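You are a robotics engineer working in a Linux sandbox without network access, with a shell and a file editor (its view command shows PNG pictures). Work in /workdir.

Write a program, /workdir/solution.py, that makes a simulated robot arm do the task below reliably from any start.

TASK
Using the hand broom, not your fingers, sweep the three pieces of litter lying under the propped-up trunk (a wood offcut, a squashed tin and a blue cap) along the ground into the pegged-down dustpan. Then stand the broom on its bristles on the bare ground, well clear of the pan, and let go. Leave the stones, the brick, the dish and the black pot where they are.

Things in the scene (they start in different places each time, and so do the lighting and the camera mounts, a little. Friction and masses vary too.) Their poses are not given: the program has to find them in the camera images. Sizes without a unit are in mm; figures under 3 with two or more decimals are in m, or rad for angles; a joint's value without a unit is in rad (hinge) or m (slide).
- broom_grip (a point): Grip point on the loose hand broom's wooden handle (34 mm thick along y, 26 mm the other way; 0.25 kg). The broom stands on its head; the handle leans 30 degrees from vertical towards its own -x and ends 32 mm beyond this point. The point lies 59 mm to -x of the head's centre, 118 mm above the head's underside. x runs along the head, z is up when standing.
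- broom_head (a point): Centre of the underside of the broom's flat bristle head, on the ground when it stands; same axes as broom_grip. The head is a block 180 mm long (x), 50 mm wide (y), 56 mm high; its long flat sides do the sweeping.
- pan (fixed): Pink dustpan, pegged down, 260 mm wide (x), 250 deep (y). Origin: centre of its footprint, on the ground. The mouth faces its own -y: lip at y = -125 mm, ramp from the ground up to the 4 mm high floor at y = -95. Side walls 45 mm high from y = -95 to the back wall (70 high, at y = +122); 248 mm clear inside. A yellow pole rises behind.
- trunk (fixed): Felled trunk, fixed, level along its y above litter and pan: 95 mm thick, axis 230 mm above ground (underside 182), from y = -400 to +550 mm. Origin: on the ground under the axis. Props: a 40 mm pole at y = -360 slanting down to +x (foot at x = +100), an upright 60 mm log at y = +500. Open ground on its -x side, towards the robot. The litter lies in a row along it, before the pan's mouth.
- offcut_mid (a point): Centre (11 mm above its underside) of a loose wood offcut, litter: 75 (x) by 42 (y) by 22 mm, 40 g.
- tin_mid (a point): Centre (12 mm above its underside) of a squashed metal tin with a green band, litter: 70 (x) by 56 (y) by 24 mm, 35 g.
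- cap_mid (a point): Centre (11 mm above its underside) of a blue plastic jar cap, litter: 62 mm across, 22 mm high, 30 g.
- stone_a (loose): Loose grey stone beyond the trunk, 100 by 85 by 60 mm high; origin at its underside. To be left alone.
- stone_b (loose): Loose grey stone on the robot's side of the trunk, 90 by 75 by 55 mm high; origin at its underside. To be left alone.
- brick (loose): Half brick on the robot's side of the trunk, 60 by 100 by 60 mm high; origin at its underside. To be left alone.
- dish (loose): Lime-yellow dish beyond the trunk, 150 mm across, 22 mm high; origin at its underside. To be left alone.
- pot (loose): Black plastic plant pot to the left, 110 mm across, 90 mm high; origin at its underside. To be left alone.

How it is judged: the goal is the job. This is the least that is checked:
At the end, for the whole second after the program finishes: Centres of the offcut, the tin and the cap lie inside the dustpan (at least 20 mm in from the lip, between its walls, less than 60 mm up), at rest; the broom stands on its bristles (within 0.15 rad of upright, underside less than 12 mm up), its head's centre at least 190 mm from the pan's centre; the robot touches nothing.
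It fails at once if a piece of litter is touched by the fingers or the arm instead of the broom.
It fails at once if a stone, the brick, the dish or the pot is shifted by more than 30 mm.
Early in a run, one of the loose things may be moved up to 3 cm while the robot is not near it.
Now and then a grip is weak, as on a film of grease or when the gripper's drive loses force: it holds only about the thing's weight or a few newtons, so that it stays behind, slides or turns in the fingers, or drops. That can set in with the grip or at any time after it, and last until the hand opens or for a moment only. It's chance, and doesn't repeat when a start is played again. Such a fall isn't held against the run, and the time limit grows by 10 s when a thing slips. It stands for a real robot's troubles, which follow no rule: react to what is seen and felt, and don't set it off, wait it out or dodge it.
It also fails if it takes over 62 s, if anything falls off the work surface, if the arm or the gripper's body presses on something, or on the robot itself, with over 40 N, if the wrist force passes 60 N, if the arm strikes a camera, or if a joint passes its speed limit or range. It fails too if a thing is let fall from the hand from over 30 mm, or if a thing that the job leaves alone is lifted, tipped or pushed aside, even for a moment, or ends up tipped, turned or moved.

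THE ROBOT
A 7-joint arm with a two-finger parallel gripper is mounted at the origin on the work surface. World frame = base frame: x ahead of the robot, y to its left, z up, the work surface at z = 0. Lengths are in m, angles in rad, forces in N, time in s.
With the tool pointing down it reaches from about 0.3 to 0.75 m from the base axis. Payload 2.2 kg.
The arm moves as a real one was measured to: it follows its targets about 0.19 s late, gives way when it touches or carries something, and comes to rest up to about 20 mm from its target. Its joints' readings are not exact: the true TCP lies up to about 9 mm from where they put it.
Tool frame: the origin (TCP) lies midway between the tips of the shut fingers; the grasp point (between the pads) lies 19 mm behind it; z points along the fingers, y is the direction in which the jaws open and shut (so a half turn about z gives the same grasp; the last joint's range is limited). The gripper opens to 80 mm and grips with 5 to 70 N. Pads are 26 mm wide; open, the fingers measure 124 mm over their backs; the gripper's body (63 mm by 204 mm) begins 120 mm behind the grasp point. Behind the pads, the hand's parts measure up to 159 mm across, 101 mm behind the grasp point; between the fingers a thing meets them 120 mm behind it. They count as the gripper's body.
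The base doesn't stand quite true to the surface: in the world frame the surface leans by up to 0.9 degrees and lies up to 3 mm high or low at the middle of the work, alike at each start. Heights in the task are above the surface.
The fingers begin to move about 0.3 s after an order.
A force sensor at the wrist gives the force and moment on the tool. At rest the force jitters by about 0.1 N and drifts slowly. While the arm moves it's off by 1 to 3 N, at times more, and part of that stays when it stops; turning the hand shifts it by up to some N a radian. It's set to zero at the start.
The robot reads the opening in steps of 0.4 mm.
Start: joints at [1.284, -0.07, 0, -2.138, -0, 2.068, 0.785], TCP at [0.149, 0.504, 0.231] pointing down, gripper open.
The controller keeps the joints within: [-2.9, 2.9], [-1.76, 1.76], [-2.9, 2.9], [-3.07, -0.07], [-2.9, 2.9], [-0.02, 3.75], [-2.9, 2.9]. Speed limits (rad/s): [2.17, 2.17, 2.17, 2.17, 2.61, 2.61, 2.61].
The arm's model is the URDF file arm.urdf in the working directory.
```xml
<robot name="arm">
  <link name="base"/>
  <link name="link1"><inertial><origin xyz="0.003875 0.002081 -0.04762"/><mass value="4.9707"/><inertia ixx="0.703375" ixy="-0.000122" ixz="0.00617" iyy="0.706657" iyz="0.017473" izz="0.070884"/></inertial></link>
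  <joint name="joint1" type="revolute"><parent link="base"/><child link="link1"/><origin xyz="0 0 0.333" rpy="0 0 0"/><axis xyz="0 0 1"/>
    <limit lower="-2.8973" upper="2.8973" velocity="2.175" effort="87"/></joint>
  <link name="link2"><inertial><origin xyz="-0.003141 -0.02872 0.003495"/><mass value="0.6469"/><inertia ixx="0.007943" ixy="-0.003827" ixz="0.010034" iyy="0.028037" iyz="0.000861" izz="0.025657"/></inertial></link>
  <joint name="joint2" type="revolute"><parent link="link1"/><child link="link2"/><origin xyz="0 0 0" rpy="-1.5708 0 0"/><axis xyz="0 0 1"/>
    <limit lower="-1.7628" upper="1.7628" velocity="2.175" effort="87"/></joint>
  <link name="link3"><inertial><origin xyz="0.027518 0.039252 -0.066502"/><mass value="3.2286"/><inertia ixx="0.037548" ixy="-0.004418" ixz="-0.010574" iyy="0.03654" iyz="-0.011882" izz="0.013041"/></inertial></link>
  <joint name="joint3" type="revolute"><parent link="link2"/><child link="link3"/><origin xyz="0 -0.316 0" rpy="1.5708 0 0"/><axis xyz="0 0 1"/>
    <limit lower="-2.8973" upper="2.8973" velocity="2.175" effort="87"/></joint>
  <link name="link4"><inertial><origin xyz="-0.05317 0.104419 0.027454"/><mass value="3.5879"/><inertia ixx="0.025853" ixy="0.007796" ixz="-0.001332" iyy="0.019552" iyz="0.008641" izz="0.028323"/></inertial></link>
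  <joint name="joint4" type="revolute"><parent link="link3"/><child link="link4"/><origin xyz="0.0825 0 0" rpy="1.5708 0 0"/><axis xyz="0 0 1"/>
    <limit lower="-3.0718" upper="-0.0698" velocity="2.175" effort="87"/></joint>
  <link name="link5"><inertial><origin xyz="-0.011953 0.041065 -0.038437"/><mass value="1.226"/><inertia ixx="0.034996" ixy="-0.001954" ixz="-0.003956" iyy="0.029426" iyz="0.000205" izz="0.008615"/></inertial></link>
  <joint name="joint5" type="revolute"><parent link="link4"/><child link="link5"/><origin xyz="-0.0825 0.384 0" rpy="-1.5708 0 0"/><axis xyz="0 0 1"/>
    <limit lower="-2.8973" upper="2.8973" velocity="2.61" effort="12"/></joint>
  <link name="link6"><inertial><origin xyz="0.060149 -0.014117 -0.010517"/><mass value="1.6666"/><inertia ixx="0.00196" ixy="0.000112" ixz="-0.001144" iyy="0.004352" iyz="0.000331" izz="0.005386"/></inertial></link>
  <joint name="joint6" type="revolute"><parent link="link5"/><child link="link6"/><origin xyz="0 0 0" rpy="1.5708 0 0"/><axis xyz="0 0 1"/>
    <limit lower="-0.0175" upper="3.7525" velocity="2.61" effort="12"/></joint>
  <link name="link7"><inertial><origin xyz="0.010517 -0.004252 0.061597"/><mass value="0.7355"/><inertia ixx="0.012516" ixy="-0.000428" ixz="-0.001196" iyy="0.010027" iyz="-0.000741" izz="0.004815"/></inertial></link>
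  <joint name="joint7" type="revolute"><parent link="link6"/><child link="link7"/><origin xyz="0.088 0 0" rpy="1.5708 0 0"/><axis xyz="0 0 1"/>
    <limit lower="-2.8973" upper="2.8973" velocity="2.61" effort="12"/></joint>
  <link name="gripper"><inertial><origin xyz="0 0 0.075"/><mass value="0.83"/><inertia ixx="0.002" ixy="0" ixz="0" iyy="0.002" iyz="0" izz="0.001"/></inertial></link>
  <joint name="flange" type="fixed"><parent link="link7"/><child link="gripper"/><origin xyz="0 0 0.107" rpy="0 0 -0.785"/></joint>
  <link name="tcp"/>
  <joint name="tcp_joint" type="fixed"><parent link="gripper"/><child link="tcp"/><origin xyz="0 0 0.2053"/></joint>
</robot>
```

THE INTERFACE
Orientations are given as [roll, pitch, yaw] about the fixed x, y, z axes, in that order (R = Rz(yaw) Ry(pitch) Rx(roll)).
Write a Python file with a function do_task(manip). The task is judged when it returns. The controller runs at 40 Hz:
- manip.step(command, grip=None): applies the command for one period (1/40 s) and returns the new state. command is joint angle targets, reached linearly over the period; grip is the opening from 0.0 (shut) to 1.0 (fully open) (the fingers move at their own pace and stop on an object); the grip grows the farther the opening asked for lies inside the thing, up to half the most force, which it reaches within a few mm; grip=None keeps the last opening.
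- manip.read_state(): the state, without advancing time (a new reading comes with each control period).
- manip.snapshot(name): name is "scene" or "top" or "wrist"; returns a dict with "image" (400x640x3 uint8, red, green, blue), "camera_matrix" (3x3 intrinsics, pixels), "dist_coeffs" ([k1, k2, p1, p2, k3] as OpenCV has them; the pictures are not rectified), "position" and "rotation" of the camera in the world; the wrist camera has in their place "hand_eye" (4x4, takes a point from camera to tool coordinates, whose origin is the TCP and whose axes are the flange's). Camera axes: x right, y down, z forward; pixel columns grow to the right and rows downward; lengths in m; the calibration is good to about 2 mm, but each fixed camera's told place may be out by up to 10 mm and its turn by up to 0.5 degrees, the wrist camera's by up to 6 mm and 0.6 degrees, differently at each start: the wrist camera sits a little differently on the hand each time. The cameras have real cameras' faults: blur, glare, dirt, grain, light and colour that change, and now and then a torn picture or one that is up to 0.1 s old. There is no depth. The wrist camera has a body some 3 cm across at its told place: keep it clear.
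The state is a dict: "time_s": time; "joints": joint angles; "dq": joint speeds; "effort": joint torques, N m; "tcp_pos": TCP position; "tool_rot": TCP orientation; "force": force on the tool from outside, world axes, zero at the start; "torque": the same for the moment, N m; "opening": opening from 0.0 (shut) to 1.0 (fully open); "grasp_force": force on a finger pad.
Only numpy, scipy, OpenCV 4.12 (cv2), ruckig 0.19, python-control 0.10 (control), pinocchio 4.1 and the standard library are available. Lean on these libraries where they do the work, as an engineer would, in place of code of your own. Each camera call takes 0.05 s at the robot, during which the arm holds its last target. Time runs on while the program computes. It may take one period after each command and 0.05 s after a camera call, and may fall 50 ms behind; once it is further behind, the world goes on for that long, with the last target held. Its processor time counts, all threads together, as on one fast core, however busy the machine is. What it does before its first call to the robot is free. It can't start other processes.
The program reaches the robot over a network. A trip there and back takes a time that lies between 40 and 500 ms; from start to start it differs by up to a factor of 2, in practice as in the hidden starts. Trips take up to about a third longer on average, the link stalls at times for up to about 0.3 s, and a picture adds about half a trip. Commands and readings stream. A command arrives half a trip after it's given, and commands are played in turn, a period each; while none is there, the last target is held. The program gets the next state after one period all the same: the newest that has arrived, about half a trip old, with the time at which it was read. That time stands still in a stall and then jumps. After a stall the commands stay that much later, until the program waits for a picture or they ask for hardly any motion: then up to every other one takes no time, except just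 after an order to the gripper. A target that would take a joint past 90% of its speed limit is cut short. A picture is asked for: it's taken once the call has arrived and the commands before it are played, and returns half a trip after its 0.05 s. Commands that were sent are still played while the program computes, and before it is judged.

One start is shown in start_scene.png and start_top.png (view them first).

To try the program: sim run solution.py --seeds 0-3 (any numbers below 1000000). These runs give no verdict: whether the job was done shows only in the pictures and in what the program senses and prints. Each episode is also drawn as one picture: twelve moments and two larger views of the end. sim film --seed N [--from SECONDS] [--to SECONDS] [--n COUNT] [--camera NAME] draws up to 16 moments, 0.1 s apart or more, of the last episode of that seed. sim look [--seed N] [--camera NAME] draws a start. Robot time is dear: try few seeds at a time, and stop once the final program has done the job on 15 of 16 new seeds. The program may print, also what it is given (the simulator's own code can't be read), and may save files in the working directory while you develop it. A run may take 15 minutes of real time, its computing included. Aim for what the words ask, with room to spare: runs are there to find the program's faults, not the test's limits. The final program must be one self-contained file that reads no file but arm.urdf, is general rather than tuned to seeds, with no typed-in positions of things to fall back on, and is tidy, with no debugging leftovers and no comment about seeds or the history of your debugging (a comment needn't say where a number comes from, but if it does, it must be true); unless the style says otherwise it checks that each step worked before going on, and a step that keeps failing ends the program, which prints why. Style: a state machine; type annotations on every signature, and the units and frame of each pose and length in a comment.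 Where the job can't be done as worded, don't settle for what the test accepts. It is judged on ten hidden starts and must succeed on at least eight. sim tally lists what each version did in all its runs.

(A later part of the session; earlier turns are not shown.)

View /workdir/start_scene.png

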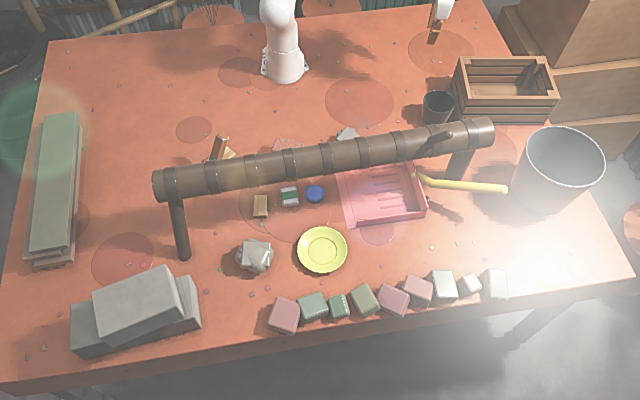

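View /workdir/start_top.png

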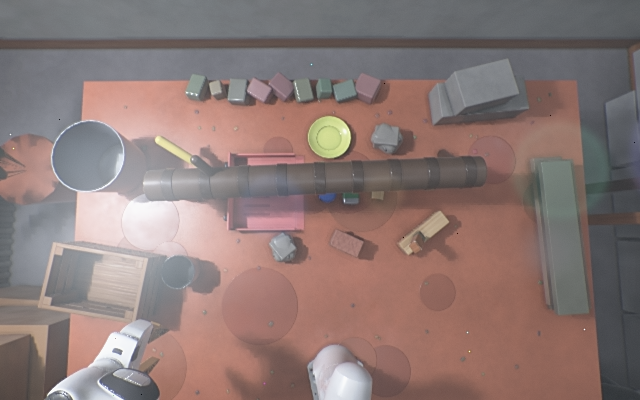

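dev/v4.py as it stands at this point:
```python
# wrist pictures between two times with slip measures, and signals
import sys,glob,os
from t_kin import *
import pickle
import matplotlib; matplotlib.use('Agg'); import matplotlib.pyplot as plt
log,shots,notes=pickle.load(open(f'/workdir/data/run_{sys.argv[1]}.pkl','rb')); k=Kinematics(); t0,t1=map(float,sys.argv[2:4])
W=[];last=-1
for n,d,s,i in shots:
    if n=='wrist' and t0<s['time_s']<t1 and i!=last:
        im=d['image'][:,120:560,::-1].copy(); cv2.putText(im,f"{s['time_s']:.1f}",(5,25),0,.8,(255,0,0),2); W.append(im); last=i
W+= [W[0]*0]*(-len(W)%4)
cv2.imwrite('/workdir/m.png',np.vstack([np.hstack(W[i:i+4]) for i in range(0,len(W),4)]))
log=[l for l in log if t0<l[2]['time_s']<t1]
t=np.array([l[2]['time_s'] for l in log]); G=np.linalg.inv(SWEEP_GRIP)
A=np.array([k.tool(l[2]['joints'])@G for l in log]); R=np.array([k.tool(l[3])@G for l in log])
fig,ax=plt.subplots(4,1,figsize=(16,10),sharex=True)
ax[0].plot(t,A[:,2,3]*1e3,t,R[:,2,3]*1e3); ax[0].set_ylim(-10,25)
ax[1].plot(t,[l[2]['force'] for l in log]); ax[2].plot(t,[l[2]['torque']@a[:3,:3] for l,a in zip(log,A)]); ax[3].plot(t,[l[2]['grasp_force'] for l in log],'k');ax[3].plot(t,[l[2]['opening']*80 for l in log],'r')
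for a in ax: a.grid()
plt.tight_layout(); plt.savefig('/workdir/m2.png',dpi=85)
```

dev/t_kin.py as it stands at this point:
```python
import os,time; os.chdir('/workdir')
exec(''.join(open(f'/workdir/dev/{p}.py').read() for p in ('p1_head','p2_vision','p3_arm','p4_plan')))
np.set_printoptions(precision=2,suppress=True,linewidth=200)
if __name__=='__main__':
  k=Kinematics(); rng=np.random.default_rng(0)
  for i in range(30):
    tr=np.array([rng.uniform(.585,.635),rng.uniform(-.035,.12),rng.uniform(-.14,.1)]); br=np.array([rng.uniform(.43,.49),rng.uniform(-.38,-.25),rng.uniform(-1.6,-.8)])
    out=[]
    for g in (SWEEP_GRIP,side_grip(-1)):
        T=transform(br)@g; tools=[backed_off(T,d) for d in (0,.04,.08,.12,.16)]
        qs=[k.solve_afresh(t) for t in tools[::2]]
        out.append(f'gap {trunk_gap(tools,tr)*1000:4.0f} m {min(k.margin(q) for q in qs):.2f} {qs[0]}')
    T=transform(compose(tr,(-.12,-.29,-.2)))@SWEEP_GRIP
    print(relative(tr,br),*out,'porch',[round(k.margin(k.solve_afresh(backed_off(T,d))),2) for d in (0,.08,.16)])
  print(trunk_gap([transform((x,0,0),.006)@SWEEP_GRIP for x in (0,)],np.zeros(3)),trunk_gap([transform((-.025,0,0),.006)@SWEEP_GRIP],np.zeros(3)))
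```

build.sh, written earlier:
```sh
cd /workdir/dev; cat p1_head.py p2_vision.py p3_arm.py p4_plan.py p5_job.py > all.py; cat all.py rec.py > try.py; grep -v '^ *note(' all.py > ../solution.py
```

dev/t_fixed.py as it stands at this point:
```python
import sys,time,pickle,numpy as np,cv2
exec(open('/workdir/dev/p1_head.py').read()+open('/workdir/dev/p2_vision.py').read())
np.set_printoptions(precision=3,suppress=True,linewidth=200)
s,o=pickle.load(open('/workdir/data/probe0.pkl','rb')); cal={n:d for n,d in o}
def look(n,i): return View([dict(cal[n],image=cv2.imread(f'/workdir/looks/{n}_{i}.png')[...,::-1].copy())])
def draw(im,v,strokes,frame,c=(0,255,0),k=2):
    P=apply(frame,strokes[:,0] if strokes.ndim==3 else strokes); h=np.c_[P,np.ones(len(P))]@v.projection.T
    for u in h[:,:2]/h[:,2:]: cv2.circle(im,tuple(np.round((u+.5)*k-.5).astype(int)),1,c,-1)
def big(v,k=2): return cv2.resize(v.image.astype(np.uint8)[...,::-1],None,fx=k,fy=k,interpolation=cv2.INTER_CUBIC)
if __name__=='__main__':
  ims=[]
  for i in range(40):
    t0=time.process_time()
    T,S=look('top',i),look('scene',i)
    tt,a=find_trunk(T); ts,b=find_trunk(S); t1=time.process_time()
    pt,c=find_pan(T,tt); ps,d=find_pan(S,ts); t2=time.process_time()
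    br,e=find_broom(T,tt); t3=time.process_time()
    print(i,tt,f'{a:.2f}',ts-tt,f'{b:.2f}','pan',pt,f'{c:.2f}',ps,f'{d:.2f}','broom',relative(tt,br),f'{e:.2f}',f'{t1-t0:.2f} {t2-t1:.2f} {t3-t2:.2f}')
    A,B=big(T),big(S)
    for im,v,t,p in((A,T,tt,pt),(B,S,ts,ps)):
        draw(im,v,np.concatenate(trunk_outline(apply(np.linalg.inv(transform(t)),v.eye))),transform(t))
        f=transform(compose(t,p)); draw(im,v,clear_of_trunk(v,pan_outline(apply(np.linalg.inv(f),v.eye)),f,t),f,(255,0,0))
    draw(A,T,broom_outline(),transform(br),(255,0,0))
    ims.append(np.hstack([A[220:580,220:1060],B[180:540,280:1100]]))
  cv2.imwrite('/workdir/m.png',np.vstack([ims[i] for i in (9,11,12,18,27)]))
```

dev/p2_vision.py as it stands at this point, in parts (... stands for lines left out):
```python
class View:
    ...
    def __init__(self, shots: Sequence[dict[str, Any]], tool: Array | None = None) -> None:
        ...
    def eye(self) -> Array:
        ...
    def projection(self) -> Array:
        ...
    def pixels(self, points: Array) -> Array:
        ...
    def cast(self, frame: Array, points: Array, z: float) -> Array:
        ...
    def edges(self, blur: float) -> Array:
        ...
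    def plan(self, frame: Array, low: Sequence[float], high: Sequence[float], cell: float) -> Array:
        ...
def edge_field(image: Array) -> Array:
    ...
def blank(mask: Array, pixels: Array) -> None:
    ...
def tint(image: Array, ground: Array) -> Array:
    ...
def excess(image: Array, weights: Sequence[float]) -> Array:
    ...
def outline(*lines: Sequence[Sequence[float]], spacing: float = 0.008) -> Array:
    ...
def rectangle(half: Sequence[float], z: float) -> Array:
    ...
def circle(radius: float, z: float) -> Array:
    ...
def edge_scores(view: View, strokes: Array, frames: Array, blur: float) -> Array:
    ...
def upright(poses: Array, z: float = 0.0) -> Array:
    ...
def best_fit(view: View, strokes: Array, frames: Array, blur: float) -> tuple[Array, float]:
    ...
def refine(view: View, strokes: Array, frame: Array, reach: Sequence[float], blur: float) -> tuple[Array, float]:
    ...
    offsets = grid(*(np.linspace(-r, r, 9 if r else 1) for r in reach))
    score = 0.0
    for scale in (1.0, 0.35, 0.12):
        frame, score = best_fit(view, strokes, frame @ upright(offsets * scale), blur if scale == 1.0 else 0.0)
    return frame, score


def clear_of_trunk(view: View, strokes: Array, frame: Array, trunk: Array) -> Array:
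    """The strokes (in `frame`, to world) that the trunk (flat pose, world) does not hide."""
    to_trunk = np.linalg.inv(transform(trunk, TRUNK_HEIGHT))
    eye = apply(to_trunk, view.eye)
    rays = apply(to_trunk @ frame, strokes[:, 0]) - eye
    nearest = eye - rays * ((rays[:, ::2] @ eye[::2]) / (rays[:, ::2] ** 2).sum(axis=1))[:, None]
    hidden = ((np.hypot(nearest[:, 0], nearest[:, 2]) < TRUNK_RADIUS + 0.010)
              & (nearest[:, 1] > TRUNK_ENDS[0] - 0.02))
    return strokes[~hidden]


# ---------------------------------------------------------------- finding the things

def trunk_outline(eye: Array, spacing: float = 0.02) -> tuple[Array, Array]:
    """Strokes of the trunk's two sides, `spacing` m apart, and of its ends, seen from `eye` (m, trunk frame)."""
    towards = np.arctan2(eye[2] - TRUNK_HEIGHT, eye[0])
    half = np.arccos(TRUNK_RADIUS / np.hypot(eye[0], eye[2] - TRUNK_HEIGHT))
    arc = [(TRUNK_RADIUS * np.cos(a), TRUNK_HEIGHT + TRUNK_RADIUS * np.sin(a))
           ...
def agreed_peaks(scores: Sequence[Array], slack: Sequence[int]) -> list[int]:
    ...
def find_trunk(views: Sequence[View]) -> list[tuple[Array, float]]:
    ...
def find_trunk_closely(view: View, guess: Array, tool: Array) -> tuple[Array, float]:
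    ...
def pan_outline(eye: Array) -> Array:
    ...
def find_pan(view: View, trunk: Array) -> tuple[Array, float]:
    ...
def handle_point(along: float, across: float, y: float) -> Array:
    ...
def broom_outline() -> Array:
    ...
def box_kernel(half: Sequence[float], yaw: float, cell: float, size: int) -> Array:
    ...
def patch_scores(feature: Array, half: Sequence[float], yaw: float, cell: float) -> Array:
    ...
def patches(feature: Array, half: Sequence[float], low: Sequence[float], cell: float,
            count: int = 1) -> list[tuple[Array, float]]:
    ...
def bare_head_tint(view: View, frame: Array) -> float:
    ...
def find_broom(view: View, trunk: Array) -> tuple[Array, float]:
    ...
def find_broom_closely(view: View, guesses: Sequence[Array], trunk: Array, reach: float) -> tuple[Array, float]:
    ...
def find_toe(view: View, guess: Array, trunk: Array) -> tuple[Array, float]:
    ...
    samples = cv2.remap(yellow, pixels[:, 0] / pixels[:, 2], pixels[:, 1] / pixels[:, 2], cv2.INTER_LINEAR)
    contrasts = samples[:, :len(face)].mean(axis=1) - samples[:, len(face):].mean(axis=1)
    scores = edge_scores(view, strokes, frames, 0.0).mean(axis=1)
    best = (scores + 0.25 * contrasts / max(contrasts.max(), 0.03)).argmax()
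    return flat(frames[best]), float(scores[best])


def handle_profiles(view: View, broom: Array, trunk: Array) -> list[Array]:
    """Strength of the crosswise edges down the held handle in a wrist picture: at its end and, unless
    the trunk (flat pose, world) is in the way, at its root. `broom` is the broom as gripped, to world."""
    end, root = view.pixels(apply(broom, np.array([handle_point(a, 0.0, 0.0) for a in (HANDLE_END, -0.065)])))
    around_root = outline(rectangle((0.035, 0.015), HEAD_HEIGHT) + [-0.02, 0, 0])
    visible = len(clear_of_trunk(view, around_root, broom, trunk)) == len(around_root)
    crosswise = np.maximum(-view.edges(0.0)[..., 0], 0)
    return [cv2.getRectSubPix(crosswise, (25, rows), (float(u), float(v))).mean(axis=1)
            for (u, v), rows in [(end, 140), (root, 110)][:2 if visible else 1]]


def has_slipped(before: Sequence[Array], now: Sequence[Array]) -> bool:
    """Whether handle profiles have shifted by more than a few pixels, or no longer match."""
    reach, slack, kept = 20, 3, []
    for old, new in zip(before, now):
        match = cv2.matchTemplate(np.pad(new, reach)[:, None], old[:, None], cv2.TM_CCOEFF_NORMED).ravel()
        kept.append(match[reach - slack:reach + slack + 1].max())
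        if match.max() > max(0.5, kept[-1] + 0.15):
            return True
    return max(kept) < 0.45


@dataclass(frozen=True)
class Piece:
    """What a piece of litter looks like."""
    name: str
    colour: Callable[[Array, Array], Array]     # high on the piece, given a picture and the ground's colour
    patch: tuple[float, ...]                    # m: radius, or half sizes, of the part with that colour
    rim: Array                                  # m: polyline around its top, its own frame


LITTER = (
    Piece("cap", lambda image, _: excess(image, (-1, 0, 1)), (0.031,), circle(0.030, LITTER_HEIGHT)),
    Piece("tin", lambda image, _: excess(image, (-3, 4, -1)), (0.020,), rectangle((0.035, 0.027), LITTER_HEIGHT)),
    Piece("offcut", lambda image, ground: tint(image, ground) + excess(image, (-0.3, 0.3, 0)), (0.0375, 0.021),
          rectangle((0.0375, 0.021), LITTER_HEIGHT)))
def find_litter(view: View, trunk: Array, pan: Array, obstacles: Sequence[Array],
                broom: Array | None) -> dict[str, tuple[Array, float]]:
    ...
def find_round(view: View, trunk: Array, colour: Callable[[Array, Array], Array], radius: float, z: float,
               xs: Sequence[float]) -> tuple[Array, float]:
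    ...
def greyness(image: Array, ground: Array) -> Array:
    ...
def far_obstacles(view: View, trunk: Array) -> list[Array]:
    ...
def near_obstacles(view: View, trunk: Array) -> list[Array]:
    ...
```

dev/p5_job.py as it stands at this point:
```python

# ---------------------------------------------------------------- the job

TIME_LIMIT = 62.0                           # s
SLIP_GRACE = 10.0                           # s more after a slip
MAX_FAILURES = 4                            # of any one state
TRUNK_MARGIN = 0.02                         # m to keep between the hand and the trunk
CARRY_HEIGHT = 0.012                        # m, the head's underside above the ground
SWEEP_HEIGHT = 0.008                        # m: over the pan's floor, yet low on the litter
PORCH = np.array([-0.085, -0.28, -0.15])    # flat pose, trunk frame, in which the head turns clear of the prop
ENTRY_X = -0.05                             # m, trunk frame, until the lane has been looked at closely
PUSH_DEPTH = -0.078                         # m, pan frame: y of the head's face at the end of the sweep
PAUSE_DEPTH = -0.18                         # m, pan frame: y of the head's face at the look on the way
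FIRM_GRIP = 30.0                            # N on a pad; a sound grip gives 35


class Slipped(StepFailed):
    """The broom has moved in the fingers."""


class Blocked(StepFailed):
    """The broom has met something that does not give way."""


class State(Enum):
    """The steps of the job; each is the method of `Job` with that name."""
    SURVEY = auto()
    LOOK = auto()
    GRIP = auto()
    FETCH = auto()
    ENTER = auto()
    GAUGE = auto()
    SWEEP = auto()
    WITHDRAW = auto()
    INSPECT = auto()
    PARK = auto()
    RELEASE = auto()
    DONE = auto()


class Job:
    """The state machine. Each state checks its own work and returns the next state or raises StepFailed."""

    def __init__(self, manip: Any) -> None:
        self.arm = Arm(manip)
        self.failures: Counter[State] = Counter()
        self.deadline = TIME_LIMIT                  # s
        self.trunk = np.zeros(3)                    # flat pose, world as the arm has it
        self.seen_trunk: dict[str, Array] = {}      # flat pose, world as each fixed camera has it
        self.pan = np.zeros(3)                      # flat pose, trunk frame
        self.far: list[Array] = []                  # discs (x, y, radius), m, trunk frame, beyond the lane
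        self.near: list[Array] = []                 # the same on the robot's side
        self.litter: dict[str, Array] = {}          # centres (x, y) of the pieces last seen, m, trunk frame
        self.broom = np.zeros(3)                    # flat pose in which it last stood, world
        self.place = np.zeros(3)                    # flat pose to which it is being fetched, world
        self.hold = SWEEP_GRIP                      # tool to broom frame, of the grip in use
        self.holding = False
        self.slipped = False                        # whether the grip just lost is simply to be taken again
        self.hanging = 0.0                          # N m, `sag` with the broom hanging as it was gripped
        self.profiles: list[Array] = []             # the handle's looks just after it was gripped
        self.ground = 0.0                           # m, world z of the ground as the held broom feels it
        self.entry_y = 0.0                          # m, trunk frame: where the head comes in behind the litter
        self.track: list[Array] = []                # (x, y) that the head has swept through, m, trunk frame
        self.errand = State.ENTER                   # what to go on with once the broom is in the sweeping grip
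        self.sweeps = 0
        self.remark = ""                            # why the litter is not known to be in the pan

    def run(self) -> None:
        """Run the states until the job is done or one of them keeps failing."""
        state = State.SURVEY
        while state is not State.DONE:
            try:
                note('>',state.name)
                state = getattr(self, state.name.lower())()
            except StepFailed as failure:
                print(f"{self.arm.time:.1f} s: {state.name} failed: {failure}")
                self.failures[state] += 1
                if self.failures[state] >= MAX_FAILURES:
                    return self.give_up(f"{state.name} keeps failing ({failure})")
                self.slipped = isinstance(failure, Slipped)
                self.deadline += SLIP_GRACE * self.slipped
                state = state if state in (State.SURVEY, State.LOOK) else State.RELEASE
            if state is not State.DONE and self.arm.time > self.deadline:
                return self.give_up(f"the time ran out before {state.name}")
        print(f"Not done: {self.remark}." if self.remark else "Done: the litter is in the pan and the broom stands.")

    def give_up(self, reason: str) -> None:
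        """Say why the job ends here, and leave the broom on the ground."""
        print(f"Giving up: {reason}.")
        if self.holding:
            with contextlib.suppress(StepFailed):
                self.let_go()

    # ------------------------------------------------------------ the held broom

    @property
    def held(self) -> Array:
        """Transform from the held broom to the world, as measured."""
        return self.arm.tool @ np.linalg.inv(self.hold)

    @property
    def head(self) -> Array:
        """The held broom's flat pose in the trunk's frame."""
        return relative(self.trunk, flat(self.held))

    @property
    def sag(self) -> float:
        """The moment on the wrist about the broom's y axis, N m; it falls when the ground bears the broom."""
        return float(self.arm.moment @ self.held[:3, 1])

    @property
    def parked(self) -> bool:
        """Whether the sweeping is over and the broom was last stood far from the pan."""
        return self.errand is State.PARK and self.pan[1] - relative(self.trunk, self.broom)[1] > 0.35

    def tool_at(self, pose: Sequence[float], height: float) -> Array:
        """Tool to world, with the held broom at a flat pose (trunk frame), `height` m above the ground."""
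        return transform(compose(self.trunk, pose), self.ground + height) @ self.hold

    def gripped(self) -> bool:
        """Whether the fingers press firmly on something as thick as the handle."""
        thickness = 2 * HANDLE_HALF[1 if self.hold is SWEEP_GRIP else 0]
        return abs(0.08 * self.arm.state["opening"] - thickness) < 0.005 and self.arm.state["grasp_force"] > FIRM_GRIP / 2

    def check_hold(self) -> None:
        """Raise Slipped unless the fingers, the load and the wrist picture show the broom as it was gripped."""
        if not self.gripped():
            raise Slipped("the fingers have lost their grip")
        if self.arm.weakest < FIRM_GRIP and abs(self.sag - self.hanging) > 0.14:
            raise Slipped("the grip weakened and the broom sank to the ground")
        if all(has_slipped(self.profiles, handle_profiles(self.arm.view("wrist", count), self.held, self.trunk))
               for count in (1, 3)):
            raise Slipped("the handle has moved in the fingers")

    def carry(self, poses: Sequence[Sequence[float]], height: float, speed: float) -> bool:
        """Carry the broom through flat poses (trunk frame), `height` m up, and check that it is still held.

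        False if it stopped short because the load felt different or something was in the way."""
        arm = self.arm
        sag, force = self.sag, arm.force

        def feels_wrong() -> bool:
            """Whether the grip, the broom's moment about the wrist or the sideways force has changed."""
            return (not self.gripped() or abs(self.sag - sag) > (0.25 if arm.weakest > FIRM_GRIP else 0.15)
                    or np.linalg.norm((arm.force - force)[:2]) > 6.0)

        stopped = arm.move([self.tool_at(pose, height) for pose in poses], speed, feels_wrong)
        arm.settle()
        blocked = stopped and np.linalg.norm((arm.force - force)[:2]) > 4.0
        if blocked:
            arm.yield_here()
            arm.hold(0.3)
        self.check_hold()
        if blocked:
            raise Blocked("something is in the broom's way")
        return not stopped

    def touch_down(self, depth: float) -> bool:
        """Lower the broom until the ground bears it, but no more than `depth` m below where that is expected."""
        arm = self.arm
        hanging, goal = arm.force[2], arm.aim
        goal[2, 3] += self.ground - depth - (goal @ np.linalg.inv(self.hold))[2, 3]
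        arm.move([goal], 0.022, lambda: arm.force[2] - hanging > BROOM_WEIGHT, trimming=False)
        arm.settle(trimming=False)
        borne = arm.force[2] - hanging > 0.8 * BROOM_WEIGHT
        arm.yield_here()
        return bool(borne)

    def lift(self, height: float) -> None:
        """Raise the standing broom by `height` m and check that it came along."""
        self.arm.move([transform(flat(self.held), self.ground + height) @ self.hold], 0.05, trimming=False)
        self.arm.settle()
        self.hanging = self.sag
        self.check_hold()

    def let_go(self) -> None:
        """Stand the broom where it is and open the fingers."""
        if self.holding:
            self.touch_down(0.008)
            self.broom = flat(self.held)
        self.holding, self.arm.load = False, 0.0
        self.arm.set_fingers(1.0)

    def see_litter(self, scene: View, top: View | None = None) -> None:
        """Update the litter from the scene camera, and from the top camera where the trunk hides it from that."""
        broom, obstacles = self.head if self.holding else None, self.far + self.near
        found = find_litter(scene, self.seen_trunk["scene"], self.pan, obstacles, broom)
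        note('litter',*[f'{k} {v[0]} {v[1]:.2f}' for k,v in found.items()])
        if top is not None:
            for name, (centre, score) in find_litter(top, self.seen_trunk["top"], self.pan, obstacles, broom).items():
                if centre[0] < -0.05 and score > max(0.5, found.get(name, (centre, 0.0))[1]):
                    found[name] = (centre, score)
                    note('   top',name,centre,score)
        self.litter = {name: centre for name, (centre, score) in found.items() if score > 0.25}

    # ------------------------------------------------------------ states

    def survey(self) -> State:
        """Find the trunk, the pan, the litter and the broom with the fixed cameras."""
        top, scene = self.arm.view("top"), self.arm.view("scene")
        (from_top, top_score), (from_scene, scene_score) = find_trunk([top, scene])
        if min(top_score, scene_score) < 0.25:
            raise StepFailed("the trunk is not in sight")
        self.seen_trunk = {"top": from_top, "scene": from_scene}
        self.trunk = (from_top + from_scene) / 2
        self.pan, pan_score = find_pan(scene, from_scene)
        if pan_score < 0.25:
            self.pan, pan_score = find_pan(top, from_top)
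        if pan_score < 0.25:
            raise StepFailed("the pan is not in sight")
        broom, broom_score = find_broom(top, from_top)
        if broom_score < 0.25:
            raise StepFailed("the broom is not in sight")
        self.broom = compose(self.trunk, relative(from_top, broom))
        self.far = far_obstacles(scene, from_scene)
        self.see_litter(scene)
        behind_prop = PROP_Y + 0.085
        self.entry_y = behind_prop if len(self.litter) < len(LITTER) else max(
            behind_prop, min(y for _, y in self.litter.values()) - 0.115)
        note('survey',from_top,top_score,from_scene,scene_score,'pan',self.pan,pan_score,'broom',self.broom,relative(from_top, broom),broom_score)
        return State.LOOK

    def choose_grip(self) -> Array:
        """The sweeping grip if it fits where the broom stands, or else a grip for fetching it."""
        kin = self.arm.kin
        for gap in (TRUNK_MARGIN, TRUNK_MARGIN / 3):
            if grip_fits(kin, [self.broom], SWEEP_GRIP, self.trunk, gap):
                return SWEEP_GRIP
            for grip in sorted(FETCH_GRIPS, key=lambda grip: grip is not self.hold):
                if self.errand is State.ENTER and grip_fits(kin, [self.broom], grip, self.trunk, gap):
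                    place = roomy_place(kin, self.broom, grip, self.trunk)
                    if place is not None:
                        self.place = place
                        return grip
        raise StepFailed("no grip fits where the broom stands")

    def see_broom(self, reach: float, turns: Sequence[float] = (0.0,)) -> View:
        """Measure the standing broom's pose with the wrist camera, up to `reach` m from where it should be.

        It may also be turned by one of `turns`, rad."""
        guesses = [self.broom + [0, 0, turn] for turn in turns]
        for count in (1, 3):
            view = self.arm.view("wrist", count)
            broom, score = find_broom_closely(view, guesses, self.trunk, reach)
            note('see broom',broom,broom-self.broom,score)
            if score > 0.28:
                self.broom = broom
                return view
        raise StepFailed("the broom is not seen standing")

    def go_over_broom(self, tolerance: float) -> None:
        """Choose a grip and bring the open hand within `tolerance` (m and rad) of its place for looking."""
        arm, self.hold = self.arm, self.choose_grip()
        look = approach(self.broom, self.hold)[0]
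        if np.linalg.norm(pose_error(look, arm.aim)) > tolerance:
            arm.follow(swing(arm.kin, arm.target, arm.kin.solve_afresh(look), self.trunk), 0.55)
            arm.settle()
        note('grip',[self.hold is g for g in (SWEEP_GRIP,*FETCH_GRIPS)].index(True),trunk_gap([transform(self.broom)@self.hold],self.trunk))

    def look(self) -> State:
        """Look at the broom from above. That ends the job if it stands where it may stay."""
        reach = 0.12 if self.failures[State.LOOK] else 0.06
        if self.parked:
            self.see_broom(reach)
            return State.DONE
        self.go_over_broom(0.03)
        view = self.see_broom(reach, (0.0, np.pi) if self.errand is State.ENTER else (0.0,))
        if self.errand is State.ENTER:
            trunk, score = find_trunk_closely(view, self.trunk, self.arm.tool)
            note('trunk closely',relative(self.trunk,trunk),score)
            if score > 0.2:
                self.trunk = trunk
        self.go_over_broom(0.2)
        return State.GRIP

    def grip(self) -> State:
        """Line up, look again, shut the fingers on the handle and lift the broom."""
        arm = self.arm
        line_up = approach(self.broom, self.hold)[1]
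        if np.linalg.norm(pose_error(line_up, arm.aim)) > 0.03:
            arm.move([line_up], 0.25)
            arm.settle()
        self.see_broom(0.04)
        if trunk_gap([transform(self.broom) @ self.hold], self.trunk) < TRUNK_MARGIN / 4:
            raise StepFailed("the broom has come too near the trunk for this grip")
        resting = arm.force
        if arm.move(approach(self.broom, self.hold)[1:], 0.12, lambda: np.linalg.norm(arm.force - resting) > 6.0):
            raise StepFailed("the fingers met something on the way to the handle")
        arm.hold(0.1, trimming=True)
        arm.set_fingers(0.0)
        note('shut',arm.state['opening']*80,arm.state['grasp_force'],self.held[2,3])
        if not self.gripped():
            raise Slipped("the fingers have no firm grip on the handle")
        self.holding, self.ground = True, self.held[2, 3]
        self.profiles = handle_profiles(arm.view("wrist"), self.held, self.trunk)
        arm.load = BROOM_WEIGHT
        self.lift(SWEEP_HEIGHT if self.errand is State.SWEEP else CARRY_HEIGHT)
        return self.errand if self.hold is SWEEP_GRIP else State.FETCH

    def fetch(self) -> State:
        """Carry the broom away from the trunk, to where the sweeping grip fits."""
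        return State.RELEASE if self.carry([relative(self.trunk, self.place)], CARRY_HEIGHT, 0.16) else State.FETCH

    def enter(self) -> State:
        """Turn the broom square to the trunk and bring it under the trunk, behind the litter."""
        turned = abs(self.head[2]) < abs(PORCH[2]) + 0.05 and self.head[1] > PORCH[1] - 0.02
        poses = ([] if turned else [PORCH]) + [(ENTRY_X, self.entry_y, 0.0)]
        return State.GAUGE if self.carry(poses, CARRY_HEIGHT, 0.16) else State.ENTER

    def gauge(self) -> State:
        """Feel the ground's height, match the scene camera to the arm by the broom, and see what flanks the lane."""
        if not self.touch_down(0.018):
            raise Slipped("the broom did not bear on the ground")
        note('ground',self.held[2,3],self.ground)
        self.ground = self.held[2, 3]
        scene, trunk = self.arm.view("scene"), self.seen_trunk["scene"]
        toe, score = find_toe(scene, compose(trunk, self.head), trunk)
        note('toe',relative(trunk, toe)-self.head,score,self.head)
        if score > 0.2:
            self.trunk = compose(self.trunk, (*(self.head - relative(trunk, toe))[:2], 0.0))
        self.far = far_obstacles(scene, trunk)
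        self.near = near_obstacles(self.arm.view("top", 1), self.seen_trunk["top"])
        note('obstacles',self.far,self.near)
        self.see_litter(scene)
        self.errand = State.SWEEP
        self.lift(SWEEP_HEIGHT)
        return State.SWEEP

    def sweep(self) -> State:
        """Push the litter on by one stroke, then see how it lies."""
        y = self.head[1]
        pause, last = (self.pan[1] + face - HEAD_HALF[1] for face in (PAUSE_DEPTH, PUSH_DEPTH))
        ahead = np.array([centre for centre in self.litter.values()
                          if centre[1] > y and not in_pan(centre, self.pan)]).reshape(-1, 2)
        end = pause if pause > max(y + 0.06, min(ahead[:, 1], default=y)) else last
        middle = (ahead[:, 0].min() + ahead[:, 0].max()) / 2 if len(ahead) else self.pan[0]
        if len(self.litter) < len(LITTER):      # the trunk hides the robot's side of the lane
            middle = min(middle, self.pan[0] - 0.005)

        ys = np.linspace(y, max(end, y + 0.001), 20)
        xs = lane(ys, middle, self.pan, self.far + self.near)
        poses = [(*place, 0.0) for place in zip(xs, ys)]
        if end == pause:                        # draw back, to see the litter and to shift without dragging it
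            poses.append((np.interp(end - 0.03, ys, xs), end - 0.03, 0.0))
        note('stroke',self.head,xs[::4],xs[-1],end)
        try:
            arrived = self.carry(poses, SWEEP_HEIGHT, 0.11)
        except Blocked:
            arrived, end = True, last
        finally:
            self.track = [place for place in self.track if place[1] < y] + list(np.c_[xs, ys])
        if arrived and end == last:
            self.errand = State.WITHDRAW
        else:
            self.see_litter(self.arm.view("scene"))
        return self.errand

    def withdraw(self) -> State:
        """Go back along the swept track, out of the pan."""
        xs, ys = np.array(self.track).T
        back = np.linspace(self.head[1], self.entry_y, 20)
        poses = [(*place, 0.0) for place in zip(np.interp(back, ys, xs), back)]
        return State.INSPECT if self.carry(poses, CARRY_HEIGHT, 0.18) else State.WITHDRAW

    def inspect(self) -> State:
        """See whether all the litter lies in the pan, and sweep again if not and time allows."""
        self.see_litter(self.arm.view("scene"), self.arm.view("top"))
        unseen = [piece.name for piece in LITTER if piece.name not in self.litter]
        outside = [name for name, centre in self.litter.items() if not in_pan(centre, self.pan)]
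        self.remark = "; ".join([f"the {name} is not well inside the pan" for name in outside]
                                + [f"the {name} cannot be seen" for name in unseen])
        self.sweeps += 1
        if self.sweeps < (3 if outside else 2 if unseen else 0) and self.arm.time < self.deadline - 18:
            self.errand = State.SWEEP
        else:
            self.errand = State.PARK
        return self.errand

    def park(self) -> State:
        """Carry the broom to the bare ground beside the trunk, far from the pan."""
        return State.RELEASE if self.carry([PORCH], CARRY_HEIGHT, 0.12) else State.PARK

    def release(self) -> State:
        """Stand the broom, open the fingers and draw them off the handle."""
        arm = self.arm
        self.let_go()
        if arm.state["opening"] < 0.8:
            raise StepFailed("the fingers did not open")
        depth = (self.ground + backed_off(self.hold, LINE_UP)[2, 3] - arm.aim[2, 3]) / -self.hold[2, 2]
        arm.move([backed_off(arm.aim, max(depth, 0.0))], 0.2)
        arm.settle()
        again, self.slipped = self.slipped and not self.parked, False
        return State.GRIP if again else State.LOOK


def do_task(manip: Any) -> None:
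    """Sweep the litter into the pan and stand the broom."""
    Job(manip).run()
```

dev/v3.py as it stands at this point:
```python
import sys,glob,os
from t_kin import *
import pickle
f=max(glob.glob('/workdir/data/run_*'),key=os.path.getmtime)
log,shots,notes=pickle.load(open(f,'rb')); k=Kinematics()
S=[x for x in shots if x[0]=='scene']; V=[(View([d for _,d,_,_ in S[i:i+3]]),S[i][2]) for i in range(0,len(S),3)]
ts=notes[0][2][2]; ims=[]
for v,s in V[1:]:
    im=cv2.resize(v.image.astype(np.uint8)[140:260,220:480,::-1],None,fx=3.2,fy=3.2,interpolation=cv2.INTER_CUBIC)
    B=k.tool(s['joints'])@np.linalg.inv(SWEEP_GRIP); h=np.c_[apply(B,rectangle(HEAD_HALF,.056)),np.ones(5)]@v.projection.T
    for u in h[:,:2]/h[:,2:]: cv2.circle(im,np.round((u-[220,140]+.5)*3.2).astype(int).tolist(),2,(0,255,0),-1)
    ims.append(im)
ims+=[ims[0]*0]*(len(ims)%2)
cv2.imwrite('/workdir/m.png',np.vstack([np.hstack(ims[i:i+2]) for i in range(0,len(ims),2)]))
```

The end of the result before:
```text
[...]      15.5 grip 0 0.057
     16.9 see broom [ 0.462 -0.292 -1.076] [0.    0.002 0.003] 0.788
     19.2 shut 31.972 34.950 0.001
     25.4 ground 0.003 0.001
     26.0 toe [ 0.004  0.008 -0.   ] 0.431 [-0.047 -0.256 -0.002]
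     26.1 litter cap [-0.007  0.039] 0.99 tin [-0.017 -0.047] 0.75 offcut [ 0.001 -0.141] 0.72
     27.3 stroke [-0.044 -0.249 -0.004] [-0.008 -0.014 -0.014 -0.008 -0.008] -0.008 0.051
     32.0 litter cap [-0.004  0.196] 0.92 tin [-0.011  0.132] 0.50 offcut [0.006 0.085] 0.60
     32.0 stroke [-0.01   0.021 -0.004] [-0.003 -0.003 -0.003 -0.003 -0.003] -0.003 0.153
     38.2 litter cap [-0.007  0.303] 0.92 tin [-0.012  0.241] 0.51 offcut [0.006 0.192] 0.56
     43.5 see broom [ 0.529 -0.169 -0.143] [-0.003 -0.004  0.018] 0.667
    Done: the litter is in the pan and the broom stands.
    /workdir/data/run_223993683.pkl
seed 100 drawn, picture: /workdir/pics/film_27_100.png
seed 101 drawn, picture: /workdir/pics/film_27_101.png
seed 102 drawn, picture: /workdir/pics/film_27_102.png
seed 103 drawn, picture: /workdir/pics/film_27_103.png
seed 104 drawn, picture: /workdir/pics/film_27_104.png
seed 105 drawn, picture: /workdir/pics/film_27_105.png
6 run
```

```bash
cd /workdir/dev; python3 v4.py 223960796 7.5 45
```

View /workdir/m.png

View /workdir/m2.png

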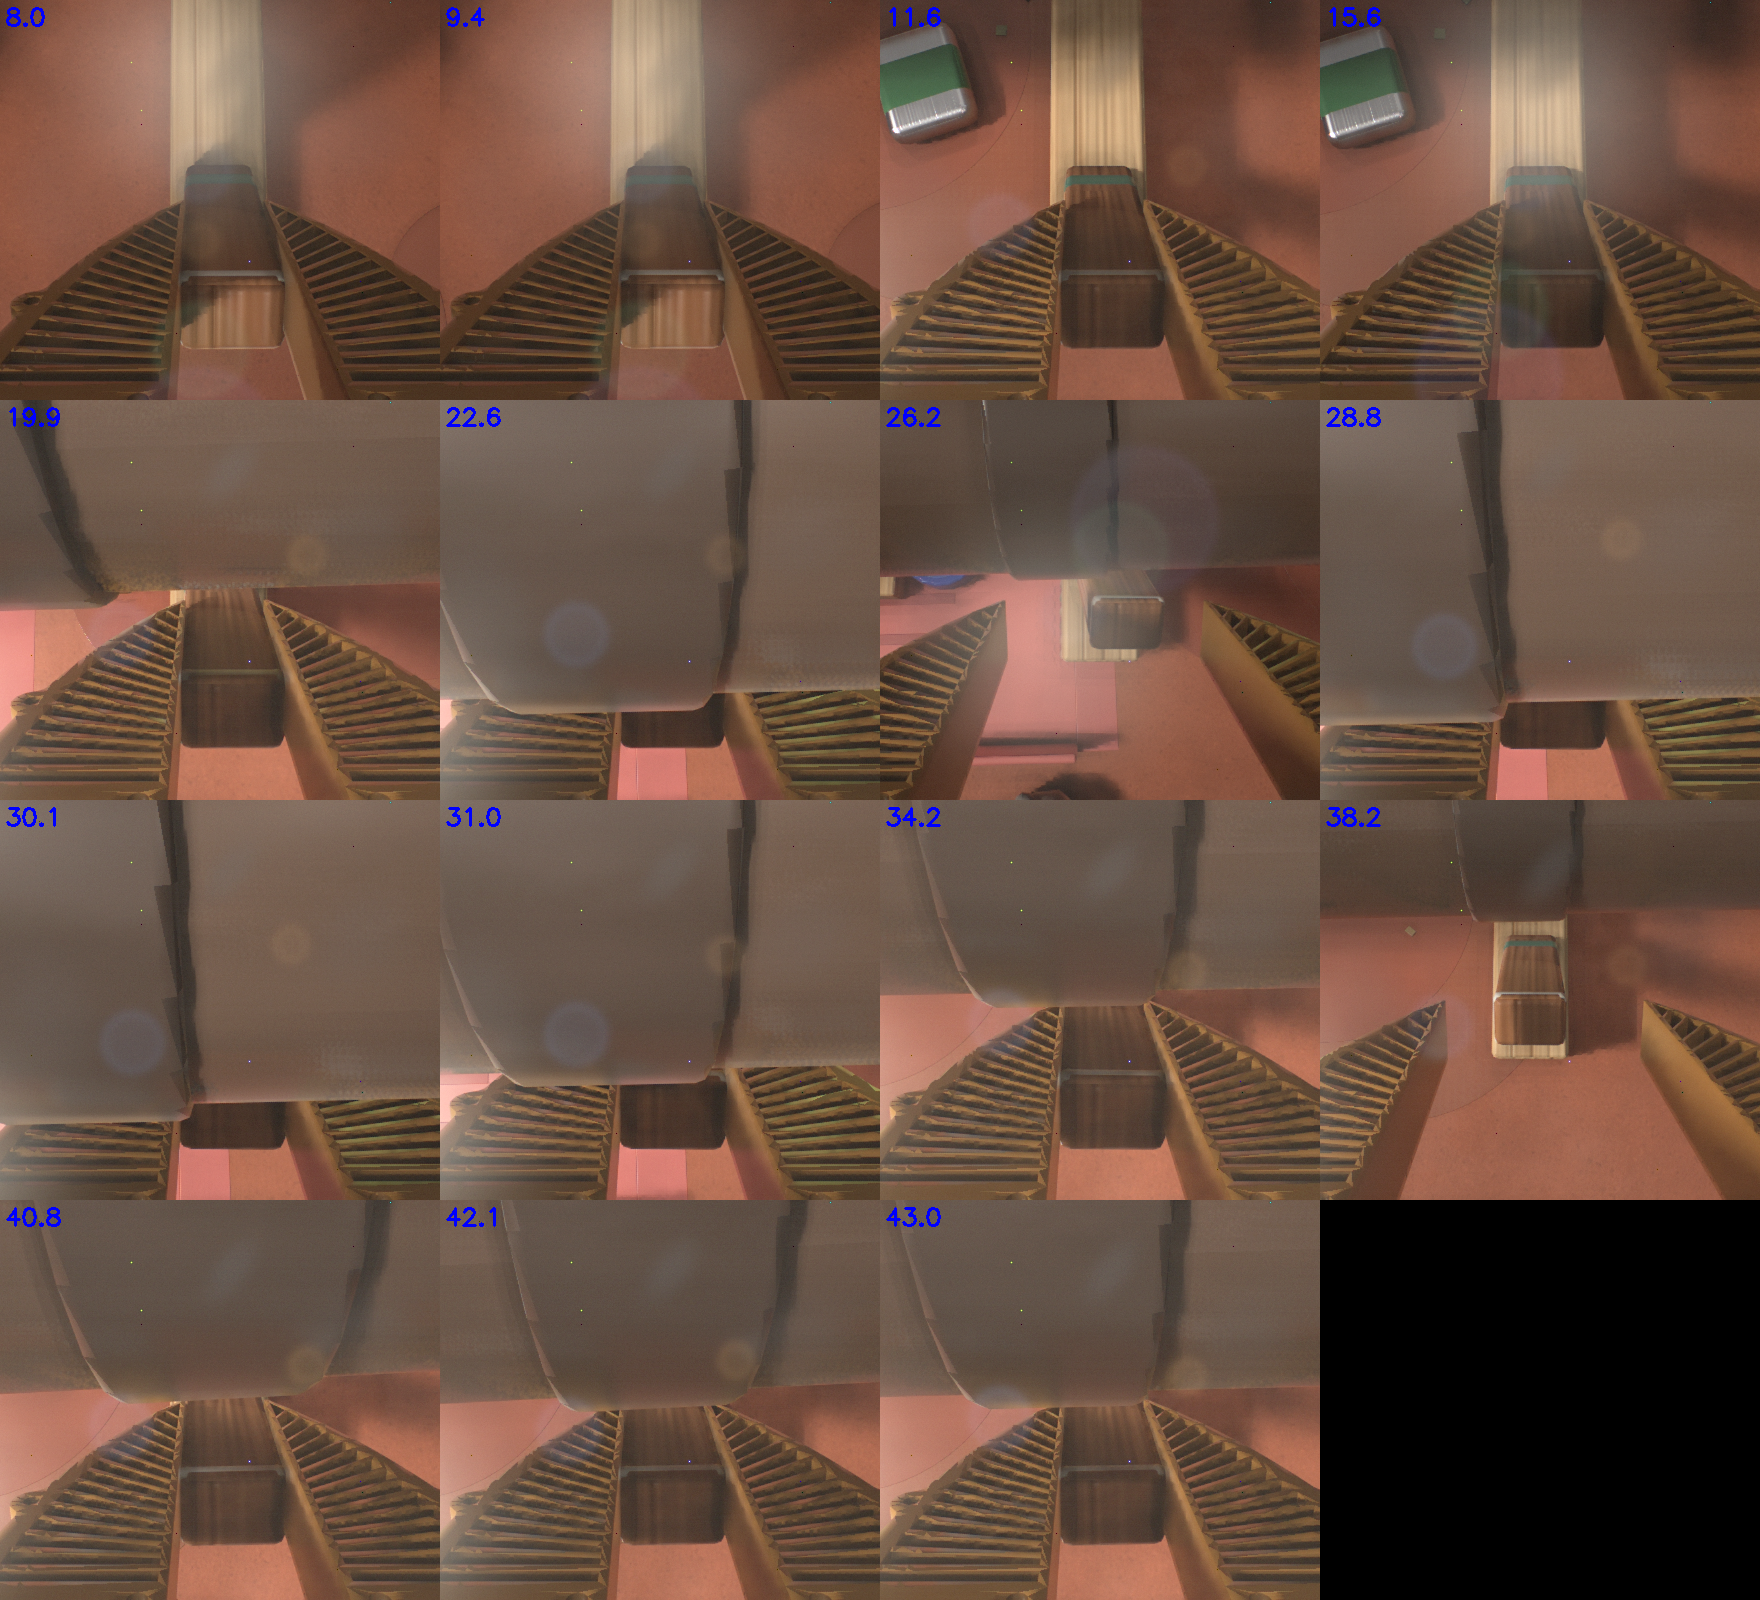

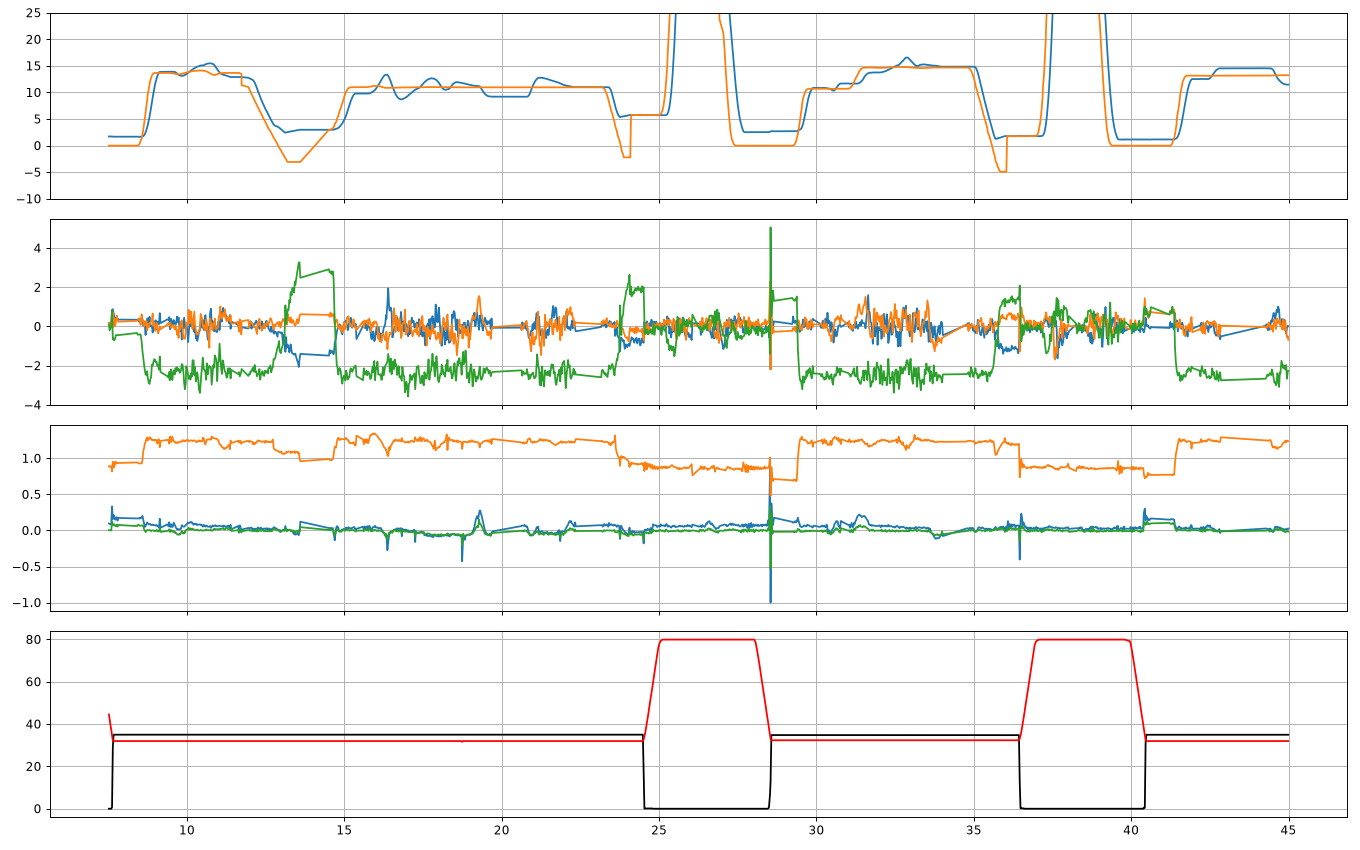

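```bash
cd /workdir/dev; python3 - <<'E'
s=open('p2_vision.py').read()
a=s.index("def clear_of_trunk"); b=s.index("# ---------------------------------------------------------------- finding")
s=s[:a]+'''def behind_trunk(view: View, points: Array, trunk: Array) -> Array:
    """For each point (m, world), whether the line of sight to it meets or grazes the trunk (flat pose, world)."""
    to_trunk = np.linalg.inv(transform(trunk, TRUNK_HEIGHT))
    eye = apply(to_trunk, view.eye)
    rays = apply(to_trunk, points) - eye
    nearest = eye - rays * ((rays[:, ::2] @ eye[::2]) / (rays[:, ::2] ** 2).sum(axis=1))[:, None]
    return (np.hypot(nearest[:, 0], nearest[:, 2]) < TRUNK_RADIUS + 0.010) & (nearest[:, 1] > TRUNK_ENDS[0] - 0.02)


def clear_of_trunk(view: View, strokes: Array, frame: Array, trunk: Array) -> Array:
    """The strokes (in `frame`, to world) that the trunk (flat pose, world) does not hide."""
    return strokes[~behind_trunk(view, apply(frame, strokes[:, 0]), trunk)]


'''+s[b:]
a=s.index("def handle_profiles"); b=s.index("@dataclass")
s=s[:a]+'''def handle_profiles(view: View, broom: Array, trunk: Array) -> list[Array]:
    """Strength of the crosswise edges, row by row, around the held handle's end and around its root in a wrist
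    picture; NaN where the trunk (flat pose, world) may hide it. `broom` is the broom as gripped, to world."""
    crosswise = np.maximum(-view.edges(0.0)[..., 0], 0)
    profiles = []
    for along, count in ((HANDLE_END, 140), (-0.065, 110)):
        (u, v), = view.pixels(apply(broom, handle_point(along, 0.0, 0.0)[None]))
        profile = cv2.getRectSubPix(crosswise, (25, count), (float(u), float(v))).mean(axis=1)
        rays = grid([u], v + np.arange(count) - count / 2, [1.0]) @ np.linalg.inv(view.matrix).T
        profile[behind_trunk(view, apply(view.camera, rays), trunk)] = np.nan
        profiles.append(profile)
    return profiles


def has_slipped(before: Sequence[Array], now: Sequence[Array]) -> bool:
    """Whether what is visible of the handle's profiles has shifted by over a few pixels, or no longer matches."""
    reach, slack, kept = 20, 3, []
    for old, new in zip(before, now):
        visible = ~np.isnan(old + new)
        old, new = old[visible], new[visible]
        if len(old) < 2 * reach or old[2 * slack:-2 * slack].max() < 0.5:
            continue
        match = cv2.matchTemplate(np.pad(new, reach)[:, None], old[:, None], cv2.TM_CCOEFF_NORMED).ravel()
        kept.append(match[reach - slack:reach + slack + 1].max())
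        if match.max() > max(0.5, kept[-1] + 0.2):
            return True
    return bool(max(kept, default=1.0) < 0.4)


'''+s[b:]
open('p2_vision.py','w').write(s)

s=open('p5_job.py').read()
s=s.replace('''        if self.arm.weakest < FIRM_GRIP and abs(self.sag - self.hanging) > 0.14:
            raise Slipped("the grip weakened and the broom sank to the ground")''','''        if self.load_changed(self.hanging):
            raise Slipped("the broom has sunk to the ground")''')
s=s.replace('''    def check_hold''','''    def load_changed(self, sag: float) -> bool:
        """Whether `sag` has left this earlier value (N m); less is enough once the grip has been weak."""
        return abs(self.sag - sag) > (0.25 if self.arm.weakest > FIRM_GRIP else 0.15)

    def check_hold''')
s=s.replace('''            return (not self.gripped() or abs(self.sag - sag) > (0.25 if arm.weakest > FIRM_GRIP else 0.15)
                    or np.linalg.norm((arm.force - force)[:2]) > 6.0)''','''            return not self.gripped() or self.load_changed(sag) or np.linalg.norm((arm.force - force)[:2]) > 6.0''')
a=s.index("        if top is not None:"); b=s.index("        self.litter = {name")
s=s[:a]+'''        sure = {name: np.r_[centre, 0.03] for name, (centre, score) in found.items() if score > 0.45}
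        if top is not None and len(sure) < len(LITTER):
            from_top = find_litter(top, self.seen_trunk["top"], self.pan, [*obstacles, *sure.values()], broom)
            note('   top',from_top)
            found |= {name: (centre, score) for name, (centre, score) in from_top.items()
                      if name not in sure and centre[0] < -0.05 and score > 0.5}
'''+s[b:]
s=s.replace('''            if grip_fits(kin, [self.broom], SWEEP_GRIP, self.trunk, gap):
                return SWEEP''','''            self.gap = gap
            if grip_fits(kin, [self.broom], SWEEP_GRIP, self.trunk, gap):
                return SWEEP''').replace("< TRUNK_MARGIN / 4:","< self.gap / 2:")
s=s.replace('''        self.holding = False
''','''        self.gap = TRUNK_MARGIN                     # m from the trunk that this grip was chosen to keep
        self.holding = False
''',1)
open('p5_job.py','w').write(s)
E
sh build.sh
cat > t_slip.py <<'E'
import sys,glob
from t_kin import *
import pickle
k=Kinematics(); GR=(SWEEP_GRIP,*FETCH_GRIPS)
for f in sorted(glob.glob('/workdir/data/run_*'))[4:]:
    log,shots,notes=pickle.load(open(f,'rb')); out=[]; ref=None; trunk=None; ni=0; last=None; hang=None
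    for si,(n,d,s,li) in enumerate(shots):
        while ni<len(notes) and notes[ni][1]<=si:
            a=notes[ni][2]; ni+=1
            if a[0]=='survey': trunk=(a[1]+a[3])/2
            if a[0]=='trunk closely' and a[2]>.2: trunk=compose(trunk,a[1])
            if a[0]=='toe' and a[2]>.2: trunk=compose(trunk,(*-a[1][:2],0))
            if a[0]=='grip': hold=GR[a[1]]
            if a[0]=='shut': ref='next'; hang=None
            if a==('>','RELEASE'): ref=None
        if n!='wrist' or ref is None or li==last: continue
        last=li; tool=k.tool(s['joints']); B=tool@np.linalg.inv(hold)
        if isinstance(ref,str): ref=handle_profiles(View([x[1] for x in shots[si:si+3]],tool),B,trunk); out.append('|'); continue
        p=handle_profiles(View([d],tool),B,trunk); sag=np.mean([l[2]['torque'] for l in log[li-6:li]],0)@B[:3,1]
        if hang is None: hang=sag
        out.append(f"{'SLIP@%.0f'%s['time_s'] if has_slipped(ref,p) else ''}{int((~np.isnan(ref[0]+p[0])).sum())}({sag-hang:+.2f})")
    print(f[-13:-4],*out)
E
python3 t_slip.py
```

```text
222710668 | 140(+0.00) 140(+0.09) | | 140(+0.00) 140(-0.04) 140(-0.03) 140(-0.01) 140(+0.00) 140(-0.01) 140(+0.01) 140(+0.07)
222755351 | 140(+0.00) 140(+0.05) | 140(+0.00) 140(-0.10) 140(-0.02) 134(-0.01) 140(-0.01) 130(-0.03) 140(-0.01) 140(+0.03)
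222787504 | 140(+0.00) 140(-0.21) | 140(+0.00) 140(-0.03) 140(+0.02) 140(+0.04)
223036881 | 140(+0.00) 140(-0.02) 140(+0.02) 140(+0.04) 140(+0.04) 138(+0.02) 140(+0.08)
223072593 | 140(+0.00) 140(-0.04) 140(-0.01) 131(+0.02) 82(+0.01) 140(+0.03) 140(+0.10)
223126605 | 140(+0.00) 140(+0.04) | 140(+0.00) 140(-0.03) 140(-0.01) 140(+0.00) 140(+0.01) 119(-0.00) 140(+0.08)
223194547 | 140(+0.00) 140(+0.07) | 140(+0.00) 140(-0.06) 140(-0.03) 140(+0.01) 140(-0.00) 140(+0.01) 140(+0.07)
223282209 | 140(+0.00) 140(-0.01) | 140(+0.00) SLIP@27140(-0.10) | 140(+0.00) 140(+0.01) 140(+0.01) 140(+0.04) 140(+0.05) 140(+0.02) 140(+0.03) 140(+0.04) 140(-0.00) 140(+0.05)
223716497 | 140(+0.00) | 140(+0.00) 140(+0.03) | 140(+0.00) 140(-0.06) 140(-0.00) 140(-0.00) 140(+0.01) | 140(+0.00) 140(+0.06) 140(+0.11)
223789874 | 140(+0.00) 140(+0.02) | 140(+0.00) | 140(+0.00) 140(-0.03) 140(-0.01) 140(+0.00) 140(-0.00) 140(+0.02)
223934857 | 140(+0.00) 140(-0.07) 140(-0.03) 140(-0.03) 112(-0.03) 128(-0.02) 140(+0.06)
223935151 | 140(+0.00) 140(-0.05) 140(-0.01) 140(-0.02) 140(-0.00) 140(-0.00) 140(+0.05)
223935156 | 140(+0.00) 140(-0.05) 140(-0.01) 125(-0.00) 66(+0.00) 106(+0.01) 140(+0.08)
223960796 | 140(+0.00) 140(-0.04) 140(-0.01) 140(+0.01) 68(+0.01) | 59(+0.00) 60(+0.03) 60(+0.02) | 140(+0.00) 140(+0.03) 140(+0.09)
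223979315 | 140(+0.00) 140(-0.03) 140(-0.02) 140(+0.00) 109(+0.01) 140(+0.01) 140(+0.05)
223993683 | 140(+0.00) 140(+0.07) | 140(+0.00) 140(-0.05) 140(-0.06) 140(-0.05) 140(-0.04) 140(-0.04) 140(+0.04)
```

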